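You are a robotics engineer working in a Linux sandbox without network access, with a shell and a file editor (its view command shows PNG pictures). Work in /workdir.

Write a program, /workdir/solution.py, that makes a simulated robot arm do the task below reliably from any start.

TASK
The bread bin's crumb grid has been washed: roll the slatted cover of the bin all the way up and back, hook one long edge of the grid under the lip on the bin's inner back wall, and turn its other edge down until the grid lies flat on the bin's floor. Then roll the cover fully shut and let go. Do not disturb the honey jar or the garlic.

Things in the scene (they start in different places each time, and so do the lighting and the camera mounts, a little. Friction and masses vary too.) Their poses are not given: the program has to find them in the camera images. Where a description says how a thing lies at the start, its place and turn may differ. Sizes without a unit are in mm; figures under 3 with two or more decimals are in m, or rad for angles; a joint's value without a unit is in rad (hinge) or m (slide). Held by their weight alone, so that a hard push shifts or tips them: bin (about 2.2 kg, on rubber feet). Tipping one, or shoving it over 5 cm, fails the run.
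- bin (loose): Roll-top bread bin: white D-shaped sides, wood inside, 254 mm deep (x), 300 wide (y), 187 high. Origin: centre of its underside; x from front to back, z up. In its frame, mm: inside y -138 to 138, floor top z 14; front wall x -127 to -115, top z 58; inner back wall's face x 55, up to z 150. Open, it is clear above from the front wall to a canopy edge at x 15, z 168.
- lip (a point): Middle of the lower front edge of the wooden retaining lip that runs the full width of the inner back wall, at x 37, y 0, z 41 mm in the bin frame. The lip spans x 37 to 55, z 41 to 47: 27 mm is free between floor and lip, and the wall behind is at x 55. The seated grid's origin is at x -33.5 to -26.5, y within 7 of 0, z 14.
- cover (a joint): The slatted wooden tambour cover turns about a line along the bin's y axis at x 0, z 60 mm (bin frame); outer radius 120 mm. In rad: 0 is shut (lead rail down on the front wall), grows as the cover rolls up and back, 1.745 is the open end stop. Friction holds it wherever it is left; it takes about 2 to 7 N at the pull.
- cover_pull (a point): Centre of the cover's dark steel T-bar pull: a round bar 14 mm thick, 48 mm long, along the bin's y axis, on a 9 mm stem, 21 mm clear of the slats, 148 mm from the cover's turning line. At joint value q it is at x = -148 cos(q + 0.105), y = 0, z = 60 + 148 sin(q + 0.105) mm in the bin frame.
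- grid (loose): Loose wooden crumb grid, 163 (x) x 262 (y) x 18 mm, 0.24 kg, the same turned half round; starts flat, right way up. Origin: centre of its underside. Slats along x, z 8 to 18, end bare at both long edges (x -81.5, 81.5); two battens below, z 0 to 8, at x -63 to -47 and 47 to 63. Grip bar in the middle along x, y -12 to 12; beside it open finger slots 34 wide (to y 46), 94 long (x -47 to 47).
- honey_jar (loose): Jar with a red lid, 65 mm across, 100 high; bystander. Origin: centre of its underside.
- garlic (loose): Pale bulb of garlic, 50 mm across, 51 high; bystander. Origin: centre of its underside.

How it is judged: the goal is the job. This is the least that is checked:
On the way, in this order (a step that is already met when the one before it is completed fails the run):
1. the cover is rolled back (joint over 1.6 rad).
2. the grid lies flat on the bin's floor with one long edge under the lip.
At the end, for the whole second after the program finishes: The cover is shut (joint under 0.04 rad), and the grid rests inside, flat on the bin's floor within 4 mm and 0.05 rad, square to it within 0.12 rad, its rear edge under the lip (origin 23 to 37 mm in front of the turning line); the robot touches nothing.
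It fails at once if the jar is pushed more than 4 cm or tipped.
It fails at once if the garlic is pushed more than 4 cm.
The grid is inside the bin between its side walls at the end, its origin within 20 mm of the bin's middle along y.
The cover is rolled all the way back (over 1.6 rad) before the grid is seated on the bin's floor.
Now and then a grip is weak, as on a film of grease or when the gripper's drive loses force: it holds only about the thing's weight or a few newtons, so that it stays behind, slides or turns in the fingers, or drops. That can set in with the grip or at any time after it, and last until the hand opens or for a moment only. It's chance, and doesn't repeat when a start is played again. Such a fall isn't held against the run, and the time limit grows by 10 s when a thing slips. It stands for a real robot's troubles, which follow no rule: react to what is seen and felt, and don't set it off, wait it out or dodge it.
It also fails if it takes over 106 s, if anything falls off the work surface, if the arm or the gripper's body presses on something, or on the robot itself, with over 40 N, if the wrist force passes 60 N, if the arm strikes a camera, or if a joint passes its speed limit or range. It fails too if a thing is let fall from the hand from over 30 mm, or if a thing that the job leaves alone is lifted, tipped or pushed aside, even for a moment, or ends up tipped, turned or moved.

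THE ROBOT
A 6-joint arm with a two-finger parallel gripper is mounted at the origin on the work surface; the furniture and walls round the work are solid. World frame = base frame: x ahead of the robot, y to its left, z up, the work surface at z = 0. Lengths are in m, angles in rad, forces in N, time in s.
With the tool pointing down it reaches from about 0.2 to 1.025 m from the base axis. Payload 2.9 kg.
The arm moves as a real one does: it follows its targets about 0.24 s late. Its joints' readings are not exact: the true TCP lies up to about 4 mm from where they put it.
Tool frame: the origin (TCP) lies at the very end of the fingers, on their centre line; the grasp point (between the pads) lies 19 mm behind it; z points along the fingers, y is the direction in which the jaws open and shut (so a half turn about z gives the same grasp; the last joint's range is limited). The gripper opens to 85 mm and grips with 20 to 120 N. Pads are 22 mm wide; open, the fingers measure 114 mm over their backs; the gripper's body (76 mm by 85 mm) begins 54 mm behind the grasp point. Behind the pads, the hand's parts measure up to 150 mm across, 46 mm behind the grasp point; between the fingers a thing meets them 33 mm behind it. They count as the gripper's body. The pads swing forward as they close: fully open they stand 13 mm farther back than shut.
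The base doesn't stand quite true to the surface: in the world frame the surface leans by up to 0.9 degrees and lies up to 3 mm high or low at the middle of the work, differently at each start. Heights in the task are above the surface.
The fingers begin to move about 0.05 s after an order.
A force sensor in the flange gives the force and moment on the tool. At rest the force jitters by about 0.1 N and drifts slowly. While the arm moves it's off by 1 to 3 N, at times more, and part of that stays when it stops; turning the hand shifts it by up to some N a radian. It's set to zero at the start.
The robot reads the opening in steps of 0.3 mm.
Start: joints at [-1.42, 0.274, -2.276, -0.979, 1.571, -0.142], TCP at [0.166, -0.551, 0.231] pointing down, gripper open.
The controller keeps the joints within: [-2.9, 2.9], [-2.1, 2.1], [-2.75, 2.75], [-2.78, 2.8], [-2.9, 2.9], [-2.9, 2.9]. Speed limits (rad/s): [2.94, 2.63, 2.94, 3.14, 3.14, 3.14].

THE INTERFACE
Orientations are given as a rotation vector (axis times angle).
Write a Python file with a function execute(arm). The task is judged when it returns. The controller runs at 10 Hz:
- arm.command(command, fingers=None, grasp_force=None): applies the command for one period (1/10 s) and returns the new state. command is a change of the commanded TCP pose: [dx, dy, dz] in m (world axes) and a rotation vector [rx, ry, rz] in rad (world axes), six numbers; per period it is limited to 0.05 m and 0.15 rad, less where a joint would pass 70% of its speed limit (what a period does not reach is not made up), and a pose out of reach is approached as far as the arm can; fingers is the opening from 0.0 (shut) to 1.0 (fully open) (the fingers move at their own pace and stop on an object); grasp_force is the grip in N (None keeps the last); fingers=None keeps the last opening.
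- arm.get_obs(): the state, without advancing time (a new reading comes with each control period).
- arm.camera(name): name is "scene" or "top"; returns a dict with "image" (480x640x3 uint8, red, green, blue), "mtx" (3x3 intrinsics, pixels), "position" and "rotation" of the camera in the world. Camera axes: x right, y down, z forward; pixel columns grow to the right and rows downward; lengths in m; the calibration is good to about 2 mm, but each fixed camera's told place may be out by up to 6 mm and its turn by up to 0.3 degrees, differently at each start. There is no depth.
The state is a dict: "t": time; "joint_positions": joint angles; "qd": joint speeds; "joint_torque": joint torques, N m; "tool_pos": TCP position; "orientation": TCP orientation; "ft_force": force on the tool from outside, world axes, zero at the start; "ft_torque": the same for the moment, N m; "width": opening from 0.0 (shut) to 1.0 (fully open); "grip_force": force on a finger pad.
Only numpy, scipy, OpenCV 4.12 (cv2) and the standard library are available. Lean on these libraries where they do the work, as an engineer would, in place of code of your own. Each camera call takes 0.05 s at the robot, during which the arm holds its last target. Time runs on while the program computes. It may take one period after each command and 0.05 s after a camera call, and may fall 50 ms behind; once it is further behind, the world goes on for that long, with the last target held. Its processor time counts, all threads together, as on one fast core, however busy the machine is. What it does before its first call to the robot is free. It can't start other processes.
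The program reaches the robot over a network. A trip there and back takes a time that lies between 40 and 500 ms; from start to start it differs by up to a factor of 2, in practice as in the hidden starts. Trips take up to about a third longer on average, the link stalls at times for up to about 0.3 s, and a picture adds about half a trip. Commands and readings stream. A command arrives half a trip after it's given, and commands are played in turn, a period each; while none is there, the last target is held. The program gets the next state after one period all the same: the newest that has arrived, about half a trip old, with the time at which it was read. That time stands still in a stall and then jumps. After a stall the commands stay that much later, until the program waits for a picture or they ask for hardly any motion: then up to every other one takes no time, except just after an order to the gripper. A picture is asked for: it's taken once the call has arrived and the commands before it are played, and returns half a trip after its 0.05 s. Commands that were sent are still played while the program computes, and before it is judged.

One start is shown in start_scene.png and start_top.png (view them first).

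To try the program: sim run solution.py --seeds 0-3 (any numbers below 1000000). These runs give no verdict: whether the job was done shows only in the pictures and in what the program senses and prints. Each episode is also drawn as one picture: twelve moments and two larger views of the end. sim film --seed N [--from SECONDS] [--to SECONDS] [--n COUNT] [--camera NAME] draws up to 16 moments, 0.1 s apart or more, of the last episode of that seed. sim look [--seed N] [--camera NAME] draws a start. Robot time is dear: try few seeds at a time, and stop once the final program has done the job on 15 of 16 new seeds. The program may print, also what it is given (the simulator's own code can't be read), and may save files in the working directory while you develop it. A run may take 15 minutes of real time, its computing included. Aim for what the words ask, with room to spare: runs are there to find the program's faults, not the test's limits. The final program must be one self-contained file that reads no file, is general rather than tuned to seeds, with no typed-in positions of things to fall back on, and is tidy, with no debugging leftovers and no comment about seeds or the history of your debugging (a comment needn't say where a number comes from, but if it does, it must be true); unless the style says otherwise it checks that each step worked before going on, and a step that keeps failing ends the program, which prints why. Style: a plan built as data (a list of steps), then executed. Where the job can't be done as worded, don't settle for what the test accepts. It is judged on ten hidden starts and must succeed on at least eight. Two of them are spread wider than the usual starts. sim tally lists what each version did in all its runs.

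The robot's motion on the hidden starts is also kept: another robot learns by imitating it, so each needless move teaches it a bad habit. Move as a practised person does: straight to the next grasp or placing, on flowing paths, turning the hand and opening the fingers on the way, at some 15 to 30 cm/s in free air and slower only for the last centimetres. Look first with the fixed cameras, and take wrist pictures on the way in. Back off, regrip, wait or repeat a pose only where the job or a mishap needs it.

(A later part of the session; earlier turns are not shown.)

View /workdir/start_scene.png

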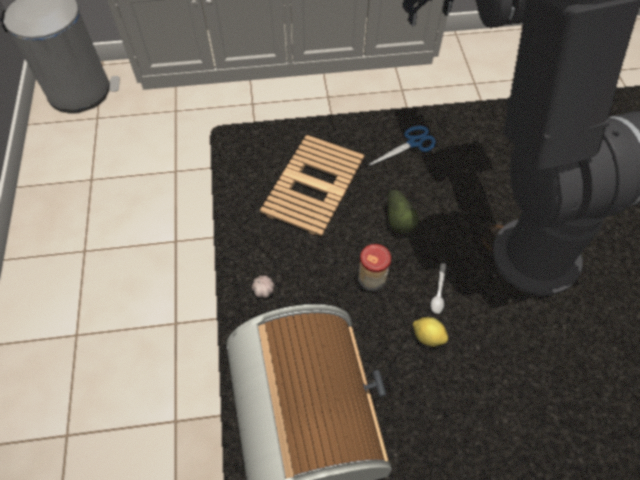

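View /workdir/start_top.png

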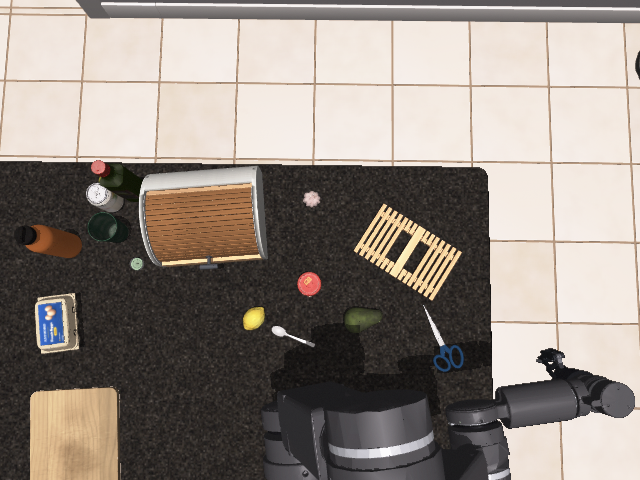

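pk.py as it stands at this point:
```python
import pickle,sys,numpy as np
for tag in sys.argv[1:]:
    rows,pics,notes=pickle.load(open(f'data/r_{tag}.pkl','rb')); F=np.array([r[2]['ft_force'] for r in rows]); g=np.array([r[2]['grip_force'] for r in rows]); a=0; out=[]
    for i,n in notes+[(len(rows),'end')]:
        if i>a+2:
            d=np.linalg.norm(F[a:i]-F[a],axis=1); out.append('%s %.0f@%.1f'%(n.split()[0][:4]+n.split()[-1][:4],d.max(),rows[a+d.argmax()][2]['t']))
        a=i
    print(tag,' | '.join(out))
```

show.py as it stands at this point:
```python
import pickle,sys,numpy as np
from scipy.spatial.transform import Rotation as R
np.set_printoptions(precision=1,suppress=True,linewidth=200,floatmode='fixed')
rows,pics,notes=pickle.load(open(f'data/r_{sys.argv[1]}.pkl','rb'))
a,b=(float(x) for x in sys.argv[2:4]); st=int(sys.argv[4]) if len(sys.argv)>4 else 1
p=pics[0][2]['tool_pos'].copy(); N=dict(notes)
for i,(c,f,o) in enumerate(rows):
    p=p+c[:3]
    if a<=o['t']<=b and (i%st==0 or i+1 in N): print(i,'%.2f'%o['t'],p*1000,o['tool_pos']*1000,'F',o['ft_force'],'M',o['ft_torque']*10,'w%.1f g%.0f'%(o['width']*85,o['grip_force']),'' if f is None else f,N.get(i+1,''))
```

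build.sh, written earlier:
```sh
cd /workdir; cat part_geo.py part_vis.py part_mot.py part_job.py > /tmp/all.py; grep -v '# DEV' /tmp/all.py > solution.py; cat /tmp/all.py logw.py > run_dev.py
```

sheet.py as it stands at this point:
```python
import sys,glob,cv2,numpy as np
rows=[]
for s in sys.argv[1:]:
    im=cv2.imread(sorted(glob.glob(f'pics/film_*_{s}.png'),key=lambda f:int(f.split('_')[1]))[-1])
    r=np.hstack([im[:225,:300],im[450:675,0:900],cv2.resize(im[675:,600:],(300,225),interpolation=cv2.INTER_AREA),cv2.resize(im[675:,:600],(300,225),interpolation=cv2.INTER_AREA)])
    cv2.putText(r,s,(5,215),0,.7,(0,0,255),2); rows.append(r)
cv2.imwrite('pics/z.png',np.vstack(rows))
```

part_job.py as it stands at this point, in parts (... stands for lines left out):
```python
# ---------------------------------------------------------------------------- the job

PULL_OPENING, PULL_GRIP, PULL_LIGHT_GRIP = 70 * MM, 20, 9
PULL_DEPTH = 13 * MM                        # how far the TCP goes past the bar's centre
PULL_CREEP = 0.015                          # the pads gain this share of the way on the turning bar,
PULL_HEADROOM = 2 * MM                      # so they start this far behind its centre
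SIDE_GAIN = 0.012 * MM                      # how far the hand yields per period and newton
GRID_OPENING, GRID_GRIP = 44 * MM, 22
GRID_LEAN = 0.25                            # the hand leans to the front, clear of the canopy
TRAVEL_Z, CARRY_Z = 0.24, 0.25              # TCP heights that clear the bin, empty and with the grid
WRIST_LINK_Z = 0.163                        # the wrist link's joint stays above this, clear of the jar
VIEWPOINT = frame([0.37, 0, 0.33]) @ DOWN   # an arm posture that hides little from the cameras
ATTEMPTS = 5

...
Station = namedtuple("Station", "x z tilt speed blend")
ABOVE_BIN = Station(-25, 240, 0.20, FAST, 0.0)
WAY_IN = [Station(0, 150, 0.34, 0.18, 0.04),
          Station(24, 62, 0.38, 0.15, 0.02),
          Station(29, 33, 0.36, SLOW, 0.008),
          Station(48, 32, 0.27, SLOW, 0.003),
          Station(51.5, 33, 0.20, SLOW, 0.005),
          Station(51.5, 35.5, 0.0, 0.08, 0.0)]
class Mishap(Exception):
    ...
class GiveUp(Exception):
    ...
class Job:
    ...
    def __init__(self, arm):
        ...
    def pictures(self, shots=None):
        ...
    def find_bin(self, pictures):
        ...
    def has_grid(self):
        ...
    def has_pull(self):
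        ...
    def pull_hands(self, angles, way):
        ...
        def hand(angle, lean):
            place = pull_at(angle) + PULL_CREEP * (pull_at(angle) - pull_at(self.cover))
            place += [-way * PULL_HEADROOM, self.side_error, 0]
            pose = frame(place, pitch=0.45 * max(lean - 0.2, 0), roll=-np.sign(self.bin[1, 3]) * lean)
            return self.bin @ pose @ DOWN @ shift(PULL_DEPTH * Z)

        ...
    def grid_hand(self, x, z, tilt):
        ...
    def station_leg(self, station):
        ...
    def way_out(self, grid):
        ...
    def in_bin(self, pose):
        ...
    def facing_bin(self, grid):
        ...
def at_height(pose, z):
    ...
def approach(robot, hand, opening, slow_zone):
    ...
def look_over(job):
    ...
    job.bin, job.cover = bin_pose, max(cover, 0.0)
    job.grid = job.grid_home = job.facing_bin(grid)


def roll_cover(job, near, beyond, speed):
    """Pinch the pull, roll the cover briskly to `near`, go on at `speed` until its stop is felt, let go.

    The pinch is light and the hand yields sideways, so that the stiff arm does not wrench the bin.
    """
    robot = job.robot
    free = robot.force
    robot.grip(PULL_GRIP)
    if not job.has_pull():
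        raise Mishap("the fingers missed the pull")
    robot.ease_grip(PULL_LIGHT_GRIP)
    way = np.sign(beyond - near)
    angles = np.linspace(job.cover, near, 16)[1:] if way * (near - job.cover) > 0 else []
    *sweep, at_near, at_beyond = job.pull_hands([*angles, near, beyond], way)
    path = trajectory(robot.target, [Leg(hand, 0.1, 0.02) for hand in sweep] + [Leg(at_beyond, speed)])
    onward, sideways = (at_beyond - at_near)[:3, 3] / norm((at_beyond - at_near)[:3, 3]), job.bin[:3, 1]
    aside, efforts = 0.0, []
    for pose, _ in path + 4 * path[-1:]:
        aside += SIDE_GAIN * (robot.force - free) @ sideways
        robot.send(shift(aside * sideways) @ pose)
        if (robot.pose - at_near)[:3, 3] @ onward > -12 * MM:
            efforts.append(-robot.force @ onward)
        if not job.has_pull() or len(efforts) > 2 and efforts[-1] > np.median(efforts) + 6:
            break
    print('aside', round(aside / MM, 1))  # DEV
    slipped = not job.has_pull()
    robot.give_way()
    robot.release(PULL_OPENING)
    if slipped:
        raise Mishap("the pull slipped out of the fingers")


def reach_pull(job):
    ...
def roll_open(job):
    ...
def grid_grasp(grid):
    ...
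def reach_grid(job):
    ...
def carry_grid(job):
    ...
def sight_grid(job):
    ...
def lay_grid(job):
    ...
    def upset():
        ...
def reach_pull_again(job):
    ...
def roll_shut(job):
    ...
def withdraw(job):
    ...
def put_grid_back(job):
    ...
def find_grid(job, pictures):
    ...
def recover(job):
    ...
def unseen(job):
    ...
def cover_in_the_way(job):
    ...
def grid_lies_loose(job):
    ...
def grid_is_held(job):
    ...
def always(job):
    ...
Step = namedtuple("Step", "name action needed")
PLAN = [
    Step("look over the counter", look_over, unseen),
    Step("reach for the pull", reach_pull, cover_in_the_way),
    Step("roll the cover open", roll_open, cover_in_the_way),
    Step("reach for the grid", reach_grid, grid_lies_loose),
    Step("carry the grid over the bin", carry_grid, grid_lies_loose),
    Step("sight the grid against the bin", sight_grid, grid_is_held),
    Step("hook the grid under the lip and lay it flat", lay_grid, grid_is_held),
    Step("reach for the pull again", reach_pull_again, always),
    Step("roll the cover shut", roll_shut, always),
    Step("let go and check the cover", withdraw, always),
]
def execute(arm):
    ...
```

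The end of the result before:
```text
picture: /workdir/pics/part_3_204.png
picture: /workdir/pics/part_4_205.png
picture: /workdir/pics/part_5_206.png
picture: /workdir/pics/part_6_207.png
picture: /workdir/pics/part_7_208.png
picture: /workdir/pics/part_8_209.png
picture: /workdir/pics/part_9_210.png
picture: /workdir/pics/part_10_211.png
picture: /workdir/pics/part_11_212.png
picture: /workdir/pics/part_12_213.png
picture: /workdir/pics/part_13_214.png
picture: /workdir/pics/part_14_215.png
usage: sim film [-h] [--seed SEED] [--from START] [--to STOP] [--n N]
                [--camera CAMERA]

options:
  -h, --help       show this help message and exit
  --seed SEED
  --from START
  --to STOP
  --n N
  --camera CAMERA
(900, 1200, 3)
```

```bash
cd /workdir; python3 - <<'E'
import cv2,glob,numpy as np
T=[]
for s in range(204,216):
    im=cv2.imread(glob.glob(f'pics/part_*_{s}.png')[0]); a,b=im[:450,:600],im[450:,600:]
    g=lambda x:cv2.cvtColor(x,cv2.COLOR_BGR2GRAY)
    t=(255*(np.dstack([g(a),g(b),g(b)])/255.)**.6).astype(np.uint8)[110:420]; t=np.ascontiguousarray(t); cv2.putText(t,str(s),(5,25),0,.8,(0,0,255),2); T.append(t)
cv2.imwrite('pics/z.png',np.vstack([np.hstack(T[i:i+3]) for i in range(0,12,3)]))
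E
```

View /workdir/pics/z.png

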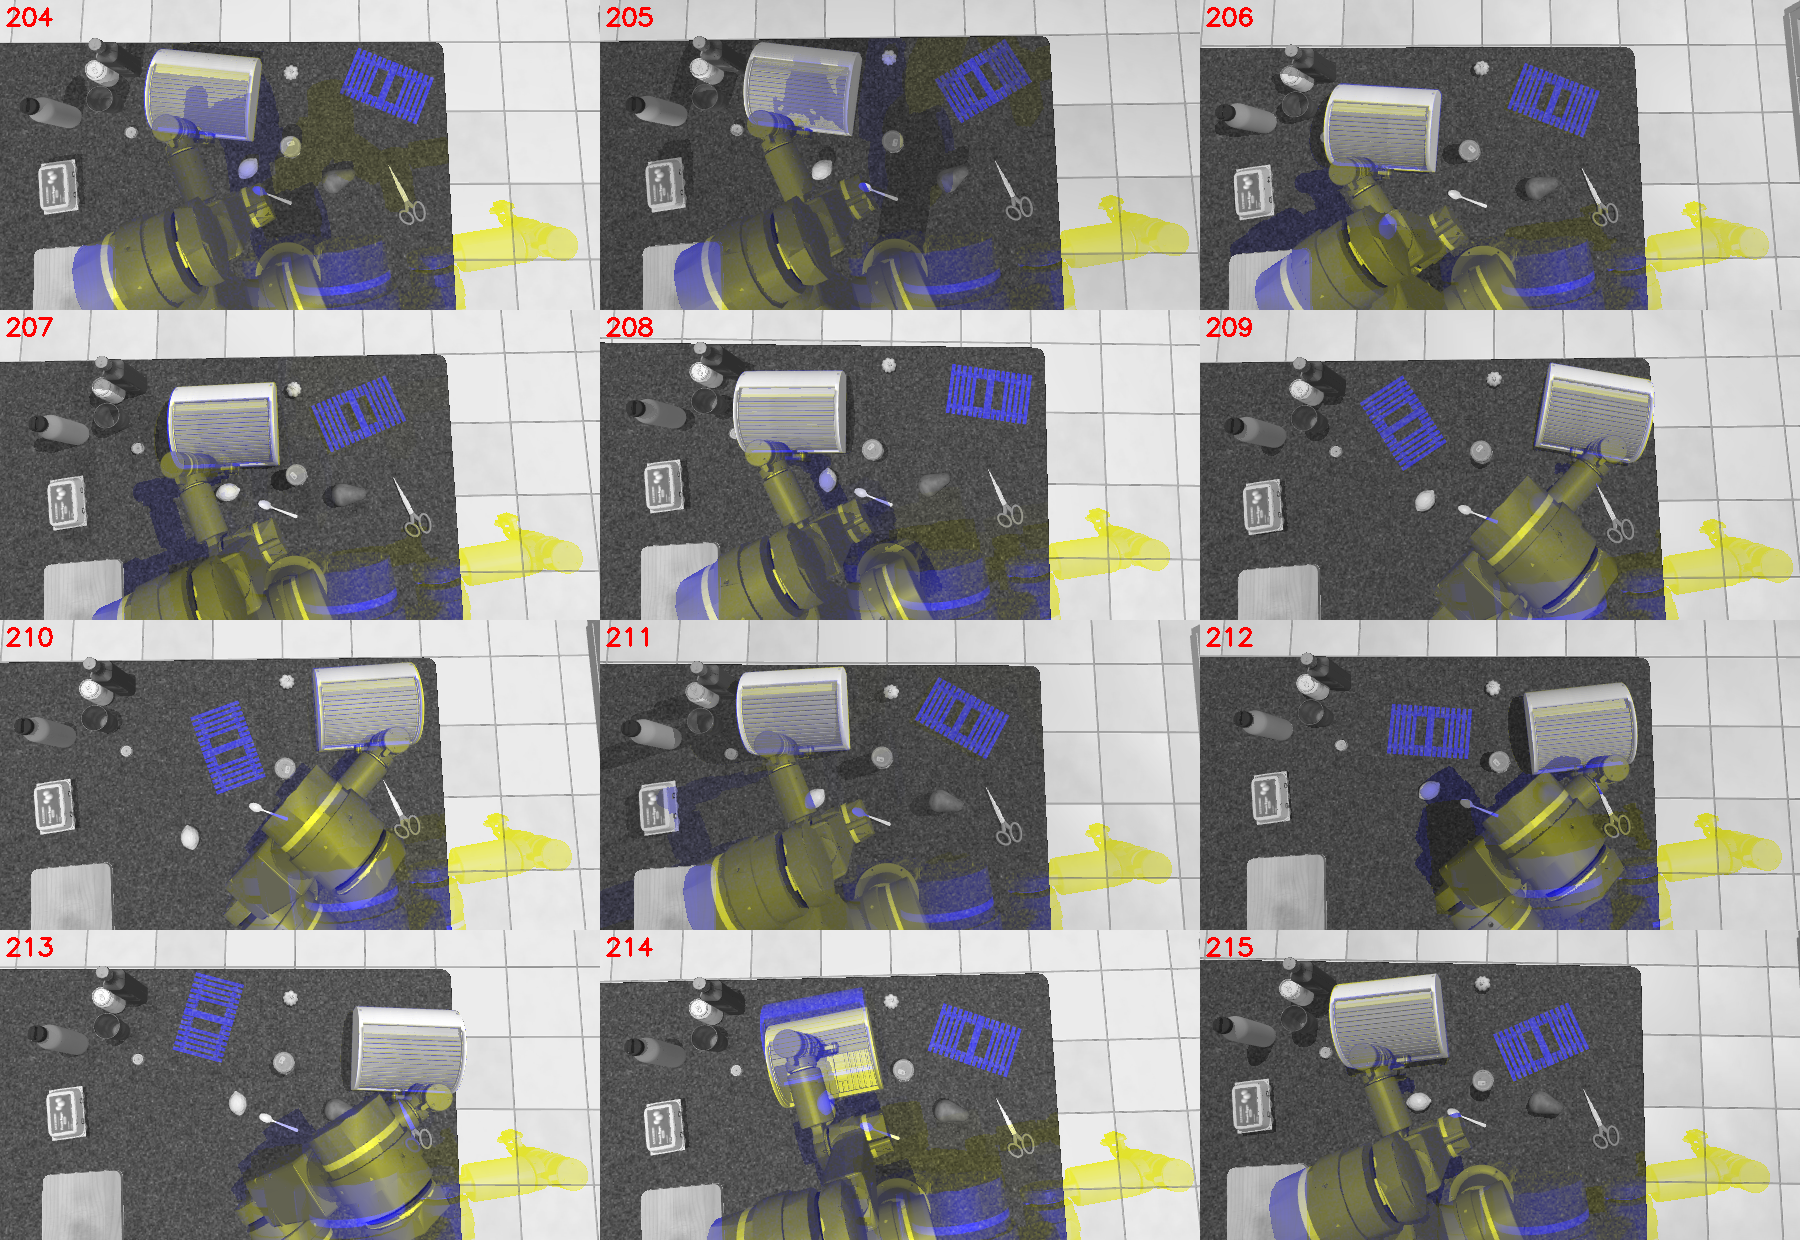

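```bash
cd /workdir; sim film --seed 214 --from 29.5 --to 32.2 --n 9 --camera scene; cp pics/part_15_214.png pics/z.png; sim run run_dev.py --seeds 214 | tee /tmp/o.txt; T=$(grep TAG /tmp/o.txt | awk '{print $2}'); python3 pk.py $T; python3 show.py $T 24 33
```

View /workdir/pics/z.png

```text
picture: /workdir/pics/part_15_214.png
seed 214: ran (32.56 s, 0.69 s of it while the program computed)
  peaks (forces smoothed over 0.04 s; joint_speed as a share of its limit): {'wrist_N': 26.73, 'joint_speed': 0.42}
  printed:
    . look over the counter 0.5 0.26956482164573825 [0.5318 0.2156]
    . reach for the pull 5.5 0.26956482164573825 [0.5318 0.2156]
    aside 1.7
    . roll the cover open 9.3 1.745 [0.5318 0.2156]
    . reach for the grid 13.5 1.735748359587953 [0.5353 0.2113]
    . carry the grid over the bin 16.8 1.735748359587953 [0.5353 0.2113]
    sight 197 [-0.1 -3.4 -2.7] [ 0.005 -0.009 -0.002]
    . sight the grid against the bin 17.9 1.735748359587953 [0.5353 0.2114]
    . hook the grid under the lip and lay it flat 22.4 1.735748359587953 [0.5353 0.2114]
    ways [106, 52, 54, 46, 48, 38, 40, 41, 39]
    . reach for the pull again 25.2 1.735748359587953 [0.5353 0.2114]
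    aside -0.7
    . roll the cover shut 29.9 1.735748359587953 [0.5353 0.2114]
    shut 0.16722012 -0.0036267793822951063
    . let go and check the cover 31.1 1.735748359587953 [0.5332 0.2105]
    Done: the grid is seated and the cover is shut.
    TAG 2954045
seed 214 drawn, picture: /workdir/pics/film_84_214.png
1 run
2954045 reacpull 10@5.4 | rollopen 25@9.2 | reacgrid 5@12.5 | carrbin 5@16.8 | sighbin 1@17.1 | hookflat 2@19.2 | reacagai 4@24.3 | rollshut 24@29.8 | letcove 1@30.5
217 24.00 [576.9 219.9 226.9] [528.6 212.1 232.8] F [ 2.4 -9.1  0.4] M [-2.3  0.3  0.4] w70.1 g0  
218 24.10 [576.9 219.7 215.6] [541.9 214.1 235.8] F [ 4.3 -8.6 -1.0] M [-1.8 -0.3  0.5] w70.1 g0  
219 24.20 [574.8 219.1 203.1] [556.1 216.3 238.5] F [ 4.7 -9.0  1.5] M [-1.8 -0.6  0.5] w70.1 g0  
220 24.30 [574.8 219.1 197.0] [567.5 218.2 237.4] F [ 5.3 -8.3  2.2] M [-1.5 -1.1  0.6] w70.1 g0  
221 24.40 [575.1 219.2 193.0] [573.0 218.9 229.5] F [ 4.5 -8.3  1.7] M [-1.5 -1.1  0.7] w70.1 g0  
222 24.50 [575.4 219.2 190.9] [572.0 218.3 214.5] F [ 4.0 -9.3 -0.6] M [-1.6 -0.7  0.7] w70.1 g0  
223 25.18 [576.0 219.4 192.1] [575.7 219.0 192.1] F [ 4.2 -8.5  1.0] M [-1.5 -0.8  0.7] w70.1 g0 0.0 reach for the pull again
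224 25.56 [576.0 219.4 192.1] [575.7 219.2 191.9] F [ 4.0 -6.1  5.2] M [ 5.1 -0.2  0.6] w47.2 g21  
225 25.66 [576.0 219.4 192.1] [575.7 219.2 191.9] F [ 3.9 -6.2  5.3] M [ 5.0 -0.1  0.6] w47.2 g21  
226 25.76 [574.5 219.3 199.5] [575.7 219.2 191.9] F [ 4.1 -6.2  5.0] M [ 5.0 -0.2  0.6] w47.2 g21 0.5578193966111035 
227 25.86 [566.3 217.9 201.1] [575.7 219.2 191.9] F [ 4.0 -6.1  5.2] M [ 5.0 -0.1  0.6] w47.2 g21 0.5579958671993388 
228 25.96 [556.7 216.2 202.6] [575.7 219.2 191.9] F [ 4.0 -6.1  5.1] M [ 5.1 -0.1  0.6] w47.2 g21 0.5581723377875741 
229 26.06 [547.0 214.6 203.4] [575.0 219.0 192.2] F [ 8.9 -3.2 -1.2] M [11.2 -8.6  0.8] w47.2 g21 0.5583488083758094 
230 26.16 [537.2 212.9 203.6] [570.0 218.0 193.5] F [ 7.3  0.2 -8.0] M [18.4 -6.9 -1.4] w47.2 g22 0.5585252789640447 
231 26.26 [527.5 211.3 203.2] [562.1 216.5 195.2] F [  7.6  -2.8 -10.7] M [11.4 -8.6 -1.1] w47.5 g16 0.55870174955228 
232 26.36 [517.8 209.7 202.0] [553.2 214.8 196.7] F [  8.3  -4.8 -12.2] M [ 7.9 -9.3 -0.4] w47.5 g16 0.5588782201405154 
233 26.46 [508.2 208.1 200.3] [543.9 213.1 197.7] F [  9.4  -7.5 -13.0] M [  3.7 -11.2  -0.3] w47.5 g15 0.5590546907287506 
234 26.56 [498.8 206.5 197.9] [534.6 211.5 198.1] F [ 10.5  -7.4 -10.8] M [  2.8 -12.9   0.4] w47.5 g15 0.5592311613169859 
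235 26.66 [489.5 204.9 194.9] [525.3 209.9 197.9] F [10.4 -8.4 -9.7] M [  0.9 -12.9   0.3] w47.5 g15 0.5594076319052212 
236 26.76 [480.4 203.4 191.2] [516.0 208.2 197.2] F [ 11.8 -10.0  -7.4] M [ -0.8 -15.0   0.2] w47.5 g14 0.5595841024934566 
237 26.86 [470.2 201.5 181.4] [506.8 206.6 195.8] F [ 11.2 -10.0  -4.3] M [ -2.7 -15.2   0.1] w47.5 g14 0.5597605730816919 
238 26.96 [461.6 200.0 176.7] [497.7 205.1 193.8] F [ 11.4 -10.9  -0.5] M [ -4.9 -14.6  -0.2] w47.5 g14 0.5599370436699271 
239 27.06 [453.4 198.6 171.4] [488.9 203.5 191.0] F [  7.6 -11.1   9.5] M [-6.3 -9.1 -0.5] w47.8 g14 0.5601135142581625 
240 27.16 [445.5 197.2 165.6] [480.3 202.0 187.7] F [  8.0 -12.1   6.3] M [-6.5 -9.8 -0.7] w47.8 g14 0.5602899848463978 
241 27.26 [438.1 195.9 159.3] [471.3 200.4 184.1] F [12.0 -9.1 -3.5] M [ -2.5 -16.1  -0.1] w47.8 g13 0.5604664554346331 
242 27.36 [431.0 194.7 152.4] [463.0 199.0 179.5] F [  5.1 -12.7  11.1] M [-10.2  -4.4  -1.4] w47.8 g13 0.5606429260228684 
243 27.46 [424.4 193.6 145.2] [455.1 197.6 174.2] F [  0.1 -15.6  18.4] M [-15.6   4.6  -1.8] w47.8 g13 0.5608193966111037 
244 27.56 [418.3 192.5 137.5] [447.2 196.2 168.1] F [ -1.5 -16.0  17.2] M [-16.3   6.8  -2.0] w47.8 g13 0.560995867199339 
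245 27.65 [412.7 191.6 129.4] [440.2 195.0 162.0] F [ -0.5 -15.9  15.4] M [-16.4   6.5  -2.0] w47.8 g13 0.5611723377875744 
246 27.76 [407.7 190.7 121.0] [432.5 193.7 154.4] F [ -1.0 -16.7  14.3] M [-15.9   7.4  -2.2] w47.8 g12 0.5613488083758096 
247 27.86 [403.2 189.9 112.2] [425.9 192.5 146.9] F [ -0.7 -15.8  12.6] M [-15.1   7.6  -2.1] w47.8 g12 0.5615252789640449 
248 27.96 [399.2 189.2 103.2] [419.8 191.5 139.0] F [ -1.2 -15.5  10.4] M [-13.8   7.4  -2.0] w47.8 g12 0.5617017495522802 
249 28.06 [395.9 188.7  93.9] [414.2 190.5 130.8] F [ -1.7 -14.5   9.8] M [-12.6   7.4  -1.9] w47.8 g11 0.5618782201405156 
250 28.16 [393.2 188.2  84.4] [409.2 189.7 122.2] F [ -1.2 -13.9   8.9] M [-11.1   7.4  -2.0] w47.8 g11 0.5620483945575905 
251 28.26 [391.1 187.9  74.7] [404.7 188.9 113.4] F [ -1.2 -13.5   8.3] M [-9.3  7.3 -2.0] w47.8 g11 0.562193694767814 
252 28.36 [389.8 187.7  66.9] [400.9 188.3 104.2] F [ -0.7 -12.3   6.9] M [-7.7  7.3 -1.9] w47.8 g10 0.5623145923035308 
253 28.46 [389.9 187.7  64.6] [397.6 187.7  94.8] F [ -1.1 -11.4   6.1] M [-6.0  7.2 -1.8] w47.8 g10 0.5624123507060748 
254 28.56 [390.0 187.8  63.7] [394.8 187.3  85.3] F [  0.2 -10.0   5.1] M [-3.1  4.3 -1.6] w47.8 g10 0.5624905638199716 
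255 28.66 [390.3 187.9  62.9] [392.7 186.9  76.2] F [ 4.5 -6.3  3.3] M [ 2.6 -3.2 -1.0] w47.8 g10 0.5625512969461632 
256 28.76 [390.8 188.1  62.1] [391.4 186.7  69.7] F [ 5.1 -5.3  3.0] M [ 4.9 -3.7 -1.0] w47.8 g10 0.5625987816953683 
257 28.86 [391.4 188.3  61.3] [391.0 186.7  66.7] F [ 3.9 -7.8  3.5] M [ 0.4 -0.6 -1.6] w47.8 g9 0.5626398539770374 
258 28.96 [392.0 188.5  60.5] [390.9 186.8  65.5] F [  0.7 -10.5   3.7] M [-4.8  4.1 -2.0] w47.8 g9 0.5626720240069861 
259 29.06 [392.6 188.7  59.8] [390.9 186.8  64.5] F [ -0.3 -12.6   3.5] M [-8.4  6.2 -1.9] w47.8 g9 0.5627002269866911 
260 29.16 [393.4 188.8  59.0] [390.7 186.8  63.5] F [  0.9 -12.9   3.3] M [-8.4  4.4 -2.1] w47.8 g9 0.5627275044780642 
261 29.26 [393.5 188.6  58.1] [390.6 186.8  62.6] F [  2.9 -11.9   3.5] M [-7.7  1.1 -1.9] w47.8 g9 0.5627513437561451 
262 29.36 [393.5 188.4  57.2] [390.4 186.8  61.5] F [  5.4 -11.8   3.3] M [-6.4 -3.8 -1.3] w47.8 g9 0.5627713418269181 
263 29.46 [393.5 188.2  56.3] [390.4 186.8  60.2] F [ -0.8 -13.0   4.0] M [-8.6  7.0 -2.0] w47.8 g9 0.5627868079426732 
264 29.56 [393.5 188.0  55.4] [391.1 187.0  59.4] F [ -7.1 -18.3  19.4] M [-21.7  17.9  -2.2] w47.8 g10 0.5628031700740165 
265 29.66 [398.1 187.1  63.6] [391.5 187.1  58.8] F [ -2.9 -20.0  21.0] M [-25.2  10.5  -1.3] w48.0 g10 0.823529411764706 
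266 29.76 [396.0 187.1  62.4] [391.8 187.1  58.2] F [ -0.9 -22.0  22.2] M [-29.4   6.2  -0.9] w48.0 g11  
267 29.86 [394.6 187.0  61.5] [391.7 187.6  57.1] F [ 3.9 -8.7  0.6] M [-1.6 -0.8  0.8] w59.8 g0  roll the cover shut
268 29.96 [391.3 186.6  63.3] [392.7 187.9  57.4] F [ 4.4 -8.8  0.7] M [-1.5 -0.8  0.7] w69.8 g0  
269 30.06 [389.5 187.0  71.2] [393.3 188.1  58.7] F [ 4.3 -9.0  0.4] M [-1.6 -0.9  0.7] w70.1 g0  
270 30.15 [390.2 188.5  85.4] [394.1 188.3  60.4] F [ 3.6 -9.0  0.4] M [-1.7 -0.8  0.6] w70.1 g0  
271 30.25 [396.1 190.5 105.1] [394.2 188.4  62.0] F [ 4.0 -9.1  0.3] M [-1.7 -0.7  0.6] w70.1 g0  
272 30.36 [397.2 191.1 119.4] [393.1 188.0  66.0] F [ 4.1 -9.2 -0.2] M [-1.6 -0.8  0.8] w70.1 g0  
273 30.46 [397.8 191.4 128.1] [392.0 187.7  74.6] F [ 3.4 -9.2 -0.2] M [-1.6 -0.6  0.6] w70.1 g0  
274 30.56 [398.0 191.5 131.0] [392.5 187.8  88.4] F [ 5.1 -8.8  1.0] M [-1.4 -1.0  0.7] w70.1 g0  let go and check the cover
```

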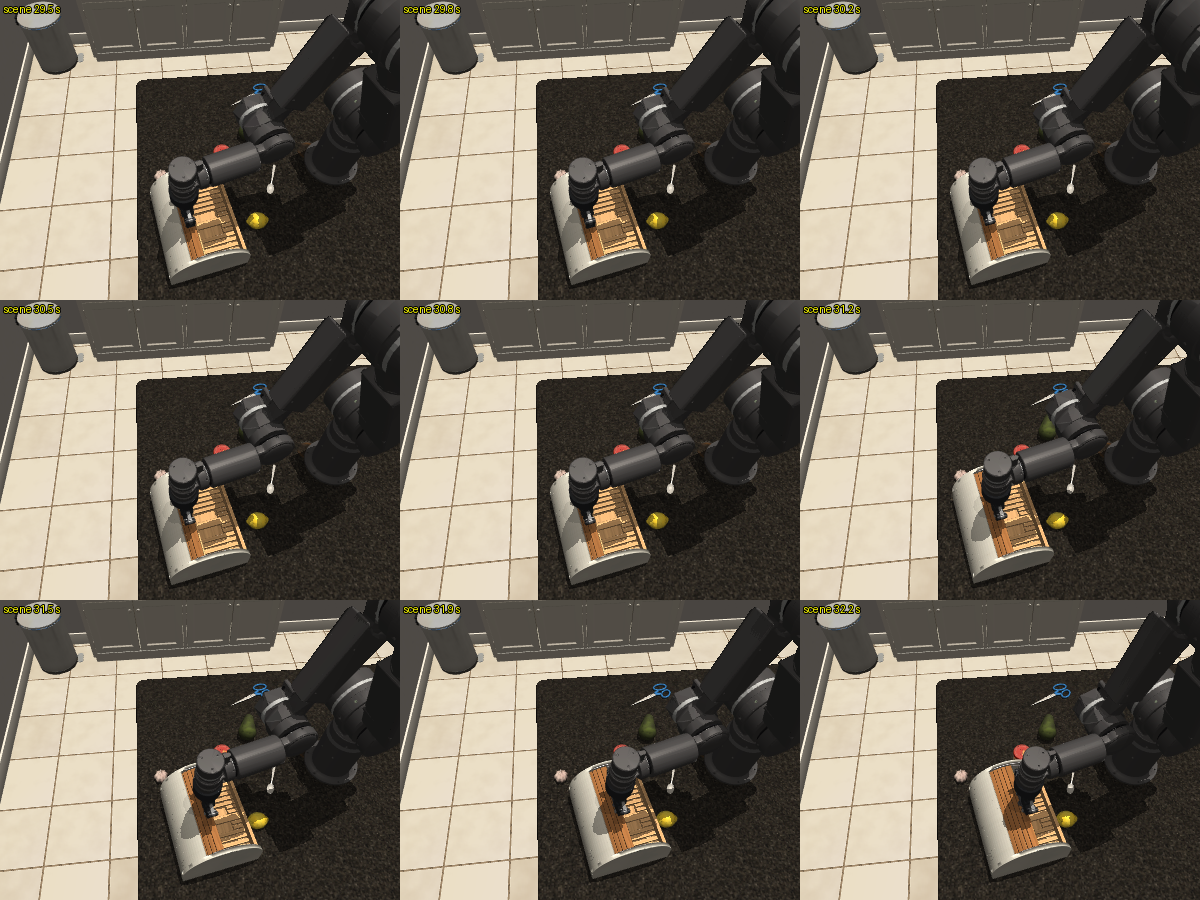

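```bash
cd /workdir; cat > t15.py <<'E'
exec(open('solution.py').read())
import pickle,glob,os,sys
np.set_printoptions(precision=0,suppress=True,linewidth=220)
fs=sorted(glob.glob('data/r_*'),key=os.path.getmtime)[-int(sys.argv[1]):]
for mode in ('open','shut'):
  print(mode,'Fz at angles',np.arange(.2,1.8,.1).round(1).tolist())
  for f in fs:
    rows,pics,notes=pickle.load(open(f,'rb')); cor,S,B,G,sup=survey([pics[0][1],pics[1][1]])
    for i,(c,fi,o) in enumerate(rows):
        if fi is not None and fi>.8 and rows[i-1][1] is not None and .5<rows[i-1][1]<.6 and i>10:
            k=i-1
            while rows[k][2]['grip_force']>0: k-=1
            free=rows[k-2][2]['ft_force']; seg=[r[2] for r in rows[k+1:i]]
            P=apply(inv(B),[(shift(o['tool_pos'],o['orientation'])@shift(-PULL_DEPTH*Z))[:3,3] for o in seg]); a=np.arctan2(P[:,2]-.06,-P[:,0])-.105
            if (a[-1]>a[0])!=(mode=='open'): continue
            F=np.array([o['ft_force']-free for o in seg])@B[:3,:3]; tan=F[:,0]*np.sin(a+.105)+F[:,2]*np.cos(a+.105); rad=-F[:,0]*np.cos(a+.105)+F[:,2]*np.sin(a+.105)
            o=np.argsort(a); print(f[7:14],'pinch %3.0f'%F[2,2],'tan %3.0f'%np.median(tan[6:-3]),'rad',' '.join('%3.0f'%v for v in np.interp(np.arange(.2,1.71,.1),a[o],rad[o])),'minFz %3.0f'%F[:,2].min())
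E
python3 t15.py 18
```

```text
open Fz at angles [0.2, 0.3, 0.4, 0.5, 0.6, 0.7, 0.8, 0.9, 1.0, 1.1, 1.2, 1.3, 1.4, 1.5, 1.6, 1.7]
3042865 pinch   5 tan  -4 rad   7   6   2  -0  -3  -4  -4  -4  -4  -1  -6 -10  -6  -4  -4  -1 minFz -12
3214757 pinch   2 tan  -4 rad   3   3   2   1   1   2   2   2   4   4  -5   4   5   3   2   4 minFz -11
3046811 pinch   3 tan  -4 rad   8   6   3   0  -3  -6  -8  -8  -9 -11 -14 -12   2  -3  -6  -5 minFz -15
3132800 pinch   3 tan  -4 rad   5   0   1   2   1   1   2   3   4  12  -6  -1   3   4   4   5 minFz -10
3256237 pinch   4 tan  -4 rad   9   9   5   2  -2  -4  -5  -5  -4  10  -9 -12  -3  -1  -2  -3 minFz -12
2911602 pinch   4 tan  -5 rad   3  10   7   8  11  16  14  15  13  19   9   1   5   6   6   6 minFz  -4
3344288 pinch   4 tan  -4 rad  -9  -9   3  -4  -6  -6  -7  -7 -14 -12 -12 -11   5   6   3   1 minFz -15
2991378 pinch   4 tan  -4 rad  -6  -6   2   3   4   5   4   4  10  -7  -8 -11 -10 -10  -9  -7 minFz -13
3144193 pinch   6 tan  -4 rad   6   3   2   1  -0  -0   1  -0   4   4  -3   9   8   5   5   7 minFz -12
2751405 pinch   2 tan  -4 rad   5   6   6   6   6   5   6   6   7  12  -7   2   6   5   5   6 minFz  -8
2888911 pinch   5 tan  -4 rad   0   0   1  -0   1   3   2   2   1 -11 -10  -9  -9 -12 -11 -10 minFz -12
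2981466 pinch   6 tan  -5 rad   7   7  -1   3   1   2  -6 -12 -15 -15 -12  -5  -1  -6  -6  -2 minFz -16
3275182 pinch   2 tan  -5 rad   3   4   4   3   4   4   4   4   5  11  -9  -6  -7  -7  -8  -7 minFz -11
2818227 pinch   2 tan  -4 rad  -3   2   5   7   8   9   8   8  10   3   0   5   7   6   5   7 minFz  -7
2983310 pinch   4 tan  -4 rad  -0  -2  -6  -7  -9 -10 -10 -10 -13 -10 -13  -4   8   2   3   8 minFz -14
3024009 pinch   2 tan  -3 rad   5   6   6   7   6   7   6   6   6  12  -2   2   7   7   7   8 minFz  -6
2884540 pinch   3 tan  -4 rad   0   4   3   2   3   3  -4 -12 -16 -13 -11  -9 -12 -10 -11 -11 minFz -16
2954045 pinch   4 tan  -4 rad  -4  10   7   6  -1  -7 -10 -11  -9  -3 -14 -11  -1  -4  -6  -6 minFz -16
shut Fz at angles [0.2, 0.3, 0.4, 0.5, 0.6, 0.7, 0.8, 0.9, 1.0, 1.1, 1.2, 1.3, 1.4, 1.5, 1.6, 1.7]
3042865 pinch   3 tan   4 rad  10  10  11  11  12  12  12  13  13   0   7   4  -0  -4  -9 -13 minFz -15
3046811 pinch   8 tan   4 rad   6   6   8   9   9  10  12   6 -10   8   2  -0  -3  -3  -3   0 minFz  -7
3132800 pinch  21 tan   5 rad   4   5   6   6   7   8  10  12   6   0   8   4   3   1   1   4 minFz  -4
3256237 pinch  10 tan   5 rad   4   5   6   6   6   7   9  11   3  -2   8   4   1  -1  -2   1 minFz  -6
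2911602 pinch   6 tan   3 rad   7   8   9   8   9  11  10  10  -0  -8   2  -7  -8  -8  -7  -5 minFz  -9
3344288 pinch  14 tan   5 rad   5   5   6   7   7   9  10   8  -6  12   6   4   3   2   2   5 minFz  -5
3144193 pinch   5 tan   3 rad   8   8   9   9  10  10  11   6  -9   7   1  -1  -3  -5  -6  -2 minFz  -8
2751405 pinch  14 tan   3 rad   4   5   5   6   6   7   7   9  -2  -3   6   0  -1  -2  -1   3 minFz  -8
2888911 pinch  39 tan   4 rad   9  10  13  16  17  20  21  20  24  23  17  14  11   9   9  11 minFz   1
2981466 pinch  13 tan   4 rad   3   5   4   5   9  11  14   4   9  11   6   2   1  -6  -5  -1 minFz  -7
3275182 pinch   4 tan   3 rad   5   6   6   7   8  10  12  12  -2   2   5   1  -2  -5  -5  -2 minFz  -6
2818227 pinch  14 tan   4 rad   5   4   4   4   6   7   8   5 -10   7   1  -1  -3  -4  -3   2 minFz  -8
2983310 pinch  10 tan   3 rad   7   7   7   7   7   8   9  10  -2   3   8   4   1  -1  -2   1 minFz  -4
3024009 pinch   4 tan   3 rad   7   8   8   8   8   9   9  10   4  -1  11   3   2  -1  -2   1 minFz  -4
2884540 pinch  34 tan   5 rad   3   2   3   5   6   9   7   2  15  14  12   9   8   7   7   9 minFz   1
2954045 pinch   3 tan   4 rad   7   8   9  11  12  14  16  17   0   3   0  -7 -11 -13 -13 -10 minFz -15
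```

```bash
cd /workdir; python3 - <<'E'
s=open('part_job.py').read()
s=s.replace('''SIDE_GAIN = 0.012 * MM                      # how far the hand yields per period and newton
''','''PULL_DIP = 1.5 * MM                         # bearing down over the top keeps the bin's feet gripping
YIELD_GAIN = 0.012 * MM                     # how far the hand yields per period and newton
''')
s=s.replace('''            place += [-way * PULL_HEADROOM, self.side_error, 0]
''','''            dip = PULL_DIP * np.interp(angle, [0.5, 0.95], [0, 1]) * min(abs(angle - self.cover) / 0.12, 1)
            place += [-way * PULL_HEADROOM, self.side_error, -dip]
''')
s=s.replace('''    The pinch is light and the hand yields sideways, so that the stiff arm does not wrench the bin.
''','''    The pinch is light and the hand yields, so that the stiff arm neither wrenches nor lifts the bin.
''')
s=s.replace('''    aside, efforts = 0.0, []
''','''    yielded, efforts = np.zeros(3), []
''').replace('''        aside += SIDE_GAIN * (robot.force - free) @ sideways
        robot.send(shift(aside * sideways) @ pose)
''','''        load = robot.force - free
        yielded += YIELD_GAIN * ((load @ sideways) * sideways + min(load[2], 0) * Z)
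        robot.send(shift(yielded) @ pose)
''').replace("round(aside / MM, 1)","np.round(yielded / MM, 1)")
open('part_job.py','w').write(s)
E
sh build.sh; sim run run_dev.py --seeds 214,2,13 | grep -v '^    \. '; python3 t15.py 3
```

```text
seed 214: ran (32.62 s, 0.78 s of it while the program computed)
  peaks (forces smoothed over 0.04 s; joint_speed as a share of its limit): {'wrist_N': 25.52, 'joint_speed': 0.42}
  printed:
    aside [-0.3  1.9 -0.7]
    sight 201 [-0.2 -3.4 -2.8] [ 0.004 -0.01  -0.002]
    ways [112, 64, 54, 49, 47, 40, 40, 40, 36]
    aside [ 0.  -0.2 -0.1]
    shut 0.16682786 -0.0032345943869608387
    Done: the grid is seated and the cover is shut.
    TAG 2954045
seed 2: ran (33.59 s, 0.63 s of it while the program computed)
  peaks (forces smoothed over 0.04 s; joint_speed as a share of its limit): {'wrist_N': 22.47, 'joint_speed': 0.45}
  printed:
    aside [-0.1 -0.7 -0.6]
    sight 187 [ 2.9  2.1 -1.6] [ 0.    -0.005  0.001]
    ways [124, 64, 67, 49, 47, 52, 46, 34, 32]
    aside [-0.  -0.1 -1.1]
    shut 0.15322965 0.009667794308170882
    Done: the grid is seated and the cover is shut.
    TAG 3042865
seed 13: ran (30.38 s, 0.64 s of it while the program computed)
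  peaks (forces smoothed over 0.04 s; joint_speed as a share of its limit): {'wrist_N': 26.34, 'joint_speed': 0.36}
  printed:
    aside [ 0.   0.2 -1. ]
    sight 193 [-0.1  3.4 -1. ] [ 0.001 -0.     0.007]
    ways [112, 69, 65, 60, 53, 44, 38, 40, 48]
    aside [ 0.1  1.1 -0.1]
    shut 0.13915145 0.004803954170903215
    Done: the grid is seated and the cover is shut.
    TAG 3344288
seed 2 drawn, picture: /workdir/pics/film_87_2.png
seed 13 drawn, picture: /workdir/pics/film_87_13.png
seed 214 drawn, picture: /workdir/pics/film_87_214.png
3 run
open Fz at angles [0.2, 0.3, 0.4, 0.5, 0.6, 0.7, 0.8, 0.9, 1.0, 1.1, 1.2, 1.3, 1.4, 1.5, 1.6, 1.7]
3344288 pinch   4 tan  -4 rad  -9  -9   3  -4  -4  -1   1   1  -2  -9 -12  -1  10   6   5   3 minFz -14
2954045 pinch   3 tan  -4 rad   4   9   7   7   4   1   0  -2  -2   4 -15  -8  -1  -3  -2  -2 minFz -15
3042865 pinch   3 tan  -4 rad  16   7   2   1   1   1   3   3   2   2   1 -10  -5  -1  -1  -1 minFz -12
shut Fz at angles [0.2, 0.3, 0.4, 0.5, 0.6, 0.7, 0.8, 0.9, 1.0, 1.1, 1.2, 1.3, 1.4, 1.5, 1.6, 1.7]
3344288 pinch  18 tan   4 rad   5   5   6   4   4   5   6   2  -5  12   7   6   6   6   6   9 minFz  -7
2954045 pinch   4 tan   3 rad   4   4   5   4   2   3   4   6  -6   2   6   3   2   2   2   5 minFz  -8
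3042865 pinch   3 tan   3 rad  14  14  15  15  15  15  15  16  17  13  14  12  -3 -16 -19 -14 minFz -20
```

```bash
cd /workdir; python3 show.py 3042865 25.3 29; python3 show.py 2954045 25.3 27.5;  python3 show.py 2954045 6.5 8.5
```

```text
227 25.32 [543.9 236.2 190.6] [543.5 235.4 190.5] F [-0.1  2.4 -0.2] M [-0.3 -0.1 -0.1] w70.1 g0 0.0 reach for the pull again
228 25.68 [543.9 236.2 190.6] [543.4 235.8 190.3] F [-0.2  5.1  4.6] M [ 4.4 -0.4 -0.3] w47.2 g24  
229 25.78 [543.9 236.2 190.6] [543.4 235.8 190.3] F [-0.0  5.3  4.7] M [ 4.6 -0.4 -0.4] w47.2 g24  
230 25.88 [541.3 239.5 197.4] [543.4 235.8 190.3] F [0.0 5.1 4.6] M [ 4.6 -0.4 -0.3] w47.2 g24 0.5578193966111035 
231 25.98 [533.1 240.9 198.5] [543.4 235.8 190.3] F [-0.2  5.1  4.7] M [ 4.6 -0.4 -0.3] w47.2 g24 0.5579958671993388 
232 26.08 [523.4 242.5 199.6] [543.4 235.8 190.3] F [-0.1  4.9  4.8] M [ 4.6 -0.3 -0.4] w47.2 g24 0.5581723377875741 
233 26.18 [513.7 244.1 200.4] [543.1 235.9 190.5] F [  2.7   3.6 -12.0] M [ 3.6 -5.8 -1.2] w47.2 g23 0.5583488083758094 
234 26.28 [504.0 245.8 200.5] [538.2 236.8 191.8] F [ 4.5 -1.3 -9.3] M [ -3.4 -11.6   1.6] w47.2 g24 0.5585252789640447 
235 26.38 [494.3 247.4 200.0] [529.4 238.5 194.2] F [  2.3  -1.9 -16.5] M [-7.4 -5.2 -0.2] w47.5 g10 0.55870174955228 
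236 26.48 [484.6 248.9 198.8] [520.2 240.8 196.7] F [  3.2   0.6 -18.3] M [-3.2 -5.6 -0.3] w47.5 g9 0.5587723305508691 
237 26.58 [475.1 250.5 196.9] [511.3 243.3 199.0] F [  3.7   0.3 -17.1] M [-3.0 -6.7 -0.5] w47.5 g8 0.5587688720095879 
238 26.68 [465.6 252.1 194.3] [502.4 245.6 200.2] F [  4.6   1.0 -13.9] M [-3.3 -8.3 -0.4] w47.5 g8 0.5587094945538766 
239 26.78 [455.8 253.5 189.0] [493.5 247.4 200.5] F [ 5.1 -2.6 -3.7] M [-8.9 -9.8 -0.4] w47.5 g9 0.5586349763753856 
240 26.88 [445.9 254.7 182.0] [484.8 249.0 200.2] F [ 4.8 -4.4  3.6] M [-12.2  -9.6  -0.2] w47.5 g9 0.5586075517758924 
241 26.98 [437.1 256.1 178.0] [476.1 250.6 199.1] F [ 1.7 -6.0 14.0] M [-17.4  -5.4  -0.5] w47.5 g10 0.5586325639208646 
242 27.08 [428.5 257.4 173.3] [467.2 252.2 196.6] F [-0.2 -6.6 20.6] M [-20.1  -0.9  -0.6] w47.5 g11 0.5587293889146714 
243 27.18 [420.2 258.8 168.2] [457.9 253.9 193.8] F [ 0.6 -5.2 14.5] M [-15.6  -2.3  -0.7] w47.5 g11 0.5588809758757164 
244 27.28 [412.3 260.0 162.6] [448.7 255.6 190.8] F [-0.1 -4.0 14.0] M [-13.3  -0.9  -0.7] w47.5 g11 0.5590028409473357 
245 27.38 [404.7 261.3 156.4] [440.0 257.2 186.6] F [-4.4 -5.3 19.7] M [-16.5   5.8  -0.9] w47.5 g11 0.559118987028671 
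246 27.48 [397.6 262.4 149.8] [431.3 258.8 181.5] F [-4.5 -3.8 18.9] M [-11.6   6.9  -0.7] w47.5 g11 0.5592441899989654 
247 27.58 [390.9 263.5 142.6] [422.9 260.3 176.0] F [-5.2 -1.7 17.2] M [-7.6  7.6 -0.6] w47.5 g10 0.5593542423223068 
248 27.68 [384.7 264.6 135.0] [414.9 261.8 170.1] F [-5.1  0.5 16.3] M [-4.4  8.5 -0.5] w47.5 g10 0.5594451872197341 
249 27.78 [379.1 265.6 126.9] [407.4 263.2 163.7] F [-5.8  1.5 15.8] M [-1.3  9.6 -0.3] w47.5 g10 0.5595139654583111 
250 27.88 [374.0 266.6 118.5] [400.2 264.5 156.9] F [-7.2  3.2 15.0] M [ 1.7 10.4 -0.2] w47.5 g9 0.559563487234819 
251 27.98 [369.6 267.4 109.7] [393.6 265.8 149.5] F [-6.9  5.0 13.9] M [ 4.1 11.7 -0.0] w47.5 g9 0.5595975418479324 
252 28.08 [365.7 268.2 100.7] [387.5 267.0 141.7] F [-8.3  6.0 13.6] M [ 6.1 13.1  0.2] w47.5 g9 0.5596213955783866 
253 28.18 [362.4 268.9  91.4] [381.9 268.1 133.5] F [-9.2  6.5 12.8] M [ 7.8 14.3  0.3] w47.5 g9 0.55963944914229 
254 28.28 [359.7 269.6  81.9] [376.8 269.1 124.9] F [-9.7  7.1 11.9] M [ 9.3 15.5  0.4] w47.5 g9 0.5596549165833721 
255 28.38 [357.7 270.1  72.3] [372.4 270.0 116.0] F [-10.0   8.3  11.3] M [10.1 16.6  0.5] w47.5 g9 0.559669245016507 
256 28.48 [359.2 271.8  65.1] [368.5 270.8 106.8] F [-10.3   9.3  10.0] M [10.6 17.6  0.5] w47.5 g9 0.5596826726691886 
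257 28.58 [360.4 272.7  63.0] [365.2 271.5  97.4] F [-10.9   8.8   8.8] M [10.9 18.3  0.5] w47.5 g9 0.5596946438665974 
258 28.68 [360.3 272.7  62.1] [362.6 272.1  87.8] F [-11.5   7.6   7.8] M [ 9.2 20.6  0.6] w47.5 g9 0.5597044398082728 
259 28.78 [360.2 272.8  61.2] [360.8 272.5  78.6] F [-10.4   7.5   6.4] M [ 8.6 17.7  0.4] w47.5 g9 0.5597066111763809 
260 28.88 [360.1 272.9  60.3] [359.4 272.7  72.1] F [-3.9 14.6  3.9] M [20.1  5.7  0.2] w47.5 g9 0.5596859237494912 
261 28.98 [360.0 273.0  59.4] [358.8 272.8  69.1] F [-3.3 13.3  4.1] M [17.7  4.9 -0.0] w47.5 g9 0.5596615629032452 
224 25.66 [575.7 220.5 192.1] [575.5 220.4 191.9] F [ 2.7 -6.2  6.3] M [5.2 2.0 0.5] w47.2 g21  
225 25.77 [575.7 220.5 192.1] [575.5 220.4 191.9] F [ 2.8 -6.5  6.1] M [5.2 2.1 0.4] w47.2 g21  
226 25.87 [574.2 220.4 199.2] [575.5 220.4 191.9] F [ 2.8 -6.2  6.2] M [5.1 2.1 0.4] w47.2 g21 0.5578193966111035 
227 25.96 [565.9 219.1 200.2] [575.5 220.4 191.9] F [ 2.8 -6.1  6.1] M [5.2 2.1 0.4] w47.2 g21 0.5579958671993388 
228 26.07 [556.3 217.4 201.2] [575.5 220.4 191.9] F [ 3.0 -6.2  6.1] M [5.2 2.0 0.4] w47.2 g21 0.5581723377875741 
229 26.17 [546.6 215.8 202.0] [575.0 220.3 192.0] F [11.1 -3.0  6.7] M [ 10.9 -12.3   1.3] w47.2 g21 0.5583488083758094 
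230 26.27 [536.9 214.2 202.1] [571.0 219.6 193.1] F [11.4 -4.1  6.6] M [  9.1 -13.9  -0.2] w47.2 g21 0.5585252789640447 
231 26.37 [527.2 212.6 201.7] [563.5 218.3 194.6] F [11.6 -5.3  4.8] M [  7.4 -14.9  -2.2] w47.5 g17 0.55870174955228 
232 26.47 [517.5 211.0 200.5] [554.6 216.8 196.0] F [10.6 -6.4  3.9] M [  3.8 -13.3  -0.5] w47.5 g16 0.5588782201405154 
233 26.57 [507.9 209.4 198.8] [545.2 215.1 196.8] F [10.7 -6.6  4.0] M [  2.0 -13.6  -0.1] w47.5 g16 0.5590546907287506 
234 26.67 [498.5 207.9 196.4] [535.7 213.5 197.0] F [ 9.9 -7.9  3.8] M [  0.2 -12.5  -0.2] w47.5 g16 0.5592311613169859 
235 26.77 [489.3 206.3 193.4] [526.2 211.9 196.6] F [10.2 -9.4  4.6] M [ -0.8 -13.0  -0.7] w47.5 g15 0.5594076319052212 
236 26.87 [480.2 204.8 189.8] [516.6 210.2 195.5] F [ 9.5 -8.7  4.8] M [ -2.0 -12.4  -0.9] w47.5 g15 0.5595841024934566 
237 26.97 [470.0 202.9 180.0] [507.1 208.6 193.8] F [ 9.9 -9.8  6.1] M [ -3.2 -11.7  -0.9] w47.5 g15 0.5597605730816919 
238 27.07 [461.4 201.5 175.3] [497.8 207.0 191.5] F [  8.3 -10.2   6.6] M [ -4.8 -10.1  -0.6] w47.5 g15 0.5599370436699271 
239 27.16 [453.1 200.1 170.2] [489.4 205.6 188.8] F [  6.1 -12.1  13.2] M [-8.0 -7.0 -0.6] w47.8 g15 0.5601135142581625 
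240 27.27 [445.1 198.8 164.6] [479.8 203.9 185.0] F [  9.0 -10.8   4.5] M [ -5.3 -10.9  -0.4] w47.8 g14 0.5602899848463978 
241 27.37 [437.6 197.5 158.4] [470.6 202.3 181.2] F [13.1 -8.9 -5.3] M [ -0.7 -17.4  -0.1] w47.8 g13 0.5604664554346331 
242 27.47 [430.4 196.3 151.6] [462.2 200.9 176.6] F [  8.0 -11.2   6.4] M [-6.3 -8.4 -1.1] w47.8 g13 0.5606429260228684 
57 6.57 [433.4 196.0 160.3] [404.9 192.7 123.7] F [-5.5 -7.6 -1.2] M [ 1.9 17.5  3.1] w47.5 g18 0.5588782201405154 
58 6.67 [440.5 197.1 167.1] [408.9 193.3 130.3] F [-7.2 -6.2 -0.3] M [ 3.9 20.8  2.2] w47.5 g17 0.5590546907287506 
59 6.76 [448.1 198.2 173.5] [413.8 194.0 137.3] F [-5.2 -6.4  0.0] M [ 2.9 16.7  0.9] w47.5 g17 0.5592311613169859 
60 6.87 [456.0 199.4 179.2] [420.6 195.1 146.1] F [-3.4 -6.5  0.1] M [ 3.3 14.3  1.7] w47.5 g17 0.5594076319052212 
61 6.97 [464.3 200.7 184.5] [427.4 196.2 153.7] F [-1.3 -5.7 -1.6] M [ 4.9 11.4  2.3] w47.5 g17 0.5595841024934566 
62 7.07 [472.9 202.0 189.2] [434.5 197.4 160.7] F [-1.3 -4.9 -1.3] M [ 6.3 10.0  2.6] w47.5 g16 0.5597605730816919 
63 7.17 [481.7 203.4 193.4] [441.9 198.6 167.2] F [-0.5 -4.4 -1.6] M [7.4 9.1 2.7] w47.5 g16 0.5599370436699271 
64 7.27 [490.1 204.6 194.2] [449.7 199.8 173.1] F [ 0.7 -3.8 -2.5] M [8.5 8.0 2.6] w47.5 g16 0.5601135142581625 
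65 7.37 [498.7 205.8 194.1] [457.9 201.1 178.5] F [ 0.4 -3.4 -2.2] M [9.5 7.1 2.3] w47.8 g15 0.5602899848463978 
66 7.47 [508.2 207.4 196.3] [466.3 202.5 183.4] F [-0.0 -2.6 -2.4] M [10.6  6.6  2.5] w47.8 g15 0.5604664554346331 
67 7.57 [517.8 208.9 197.9] [475.0 204.0 187.4] F [-3.8 -3.8  6.9] M [ 7.4 14.1  1.1] w47.8 g15 0.5606429260228684 
68 7.67 [527.4 210.5 198.9] [484.1 205.5 191.1] F [-1.7 -3.1  0.0] M [9.9 9.1 2.1] w47.8 g15 0.5608193966111037 
69 7.76 [537.1 212.0 199.2] [492.1 206.6 194.4] F [  4.6  -5.3 -14.1] M [6.8 0.5 3.1] w47.8 g14 0.560995867199339 
70 7.87 [546.9 213.6 198.7] [502.8 207.8 197.3] F [  2.2  -5.0 -10.5] M [7.6 3.8 2.8] w47.8 g14 0.5611723377875744 
71 7.97 [556.5 215.1 197.5] [513.9 209.4 199.2] F [ 0.7 -0.1 -2.4] M [14.6  7.3  2.7] w47.8 g14 0.5613488083758096 
72 8.07 [566.1 216.7 195.9] [523.9 211.1 200.4] F [-1.2  1.4  0.1] M [17.3  9.6  2.1] w47.8 g14 0.5615252789640449 
73 8.17 [571.8 217.8 194.5] [533.4 212.7 200.8] F [-0.5  1.9 -1.7] M [18.6  8.4  2.6] w47.8 g14 0.5617017495522802 
74 8.27 [573.6 218.2 194.0] [543.0 214.3 200.7] F [-0.4  1.1 -1.3] M [18.1  8.2  2.5] w47.8 g13 0.5618782201405156 
75 8.37 [575.1 218.5 193.5] [552.6 215.9 199.9] F [-0.3  1.4 -0.7] M [17.9  8.1  2.3] w47.8 g13 0.5620546907287508 
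76 8.47 [576.5 218.9 193.1] [561.5 217.4 198.6] F [ 0.1  0.6 -1.3] M [16.2  9.0  2.9] w47.8 g13 0.5622311613169861
```

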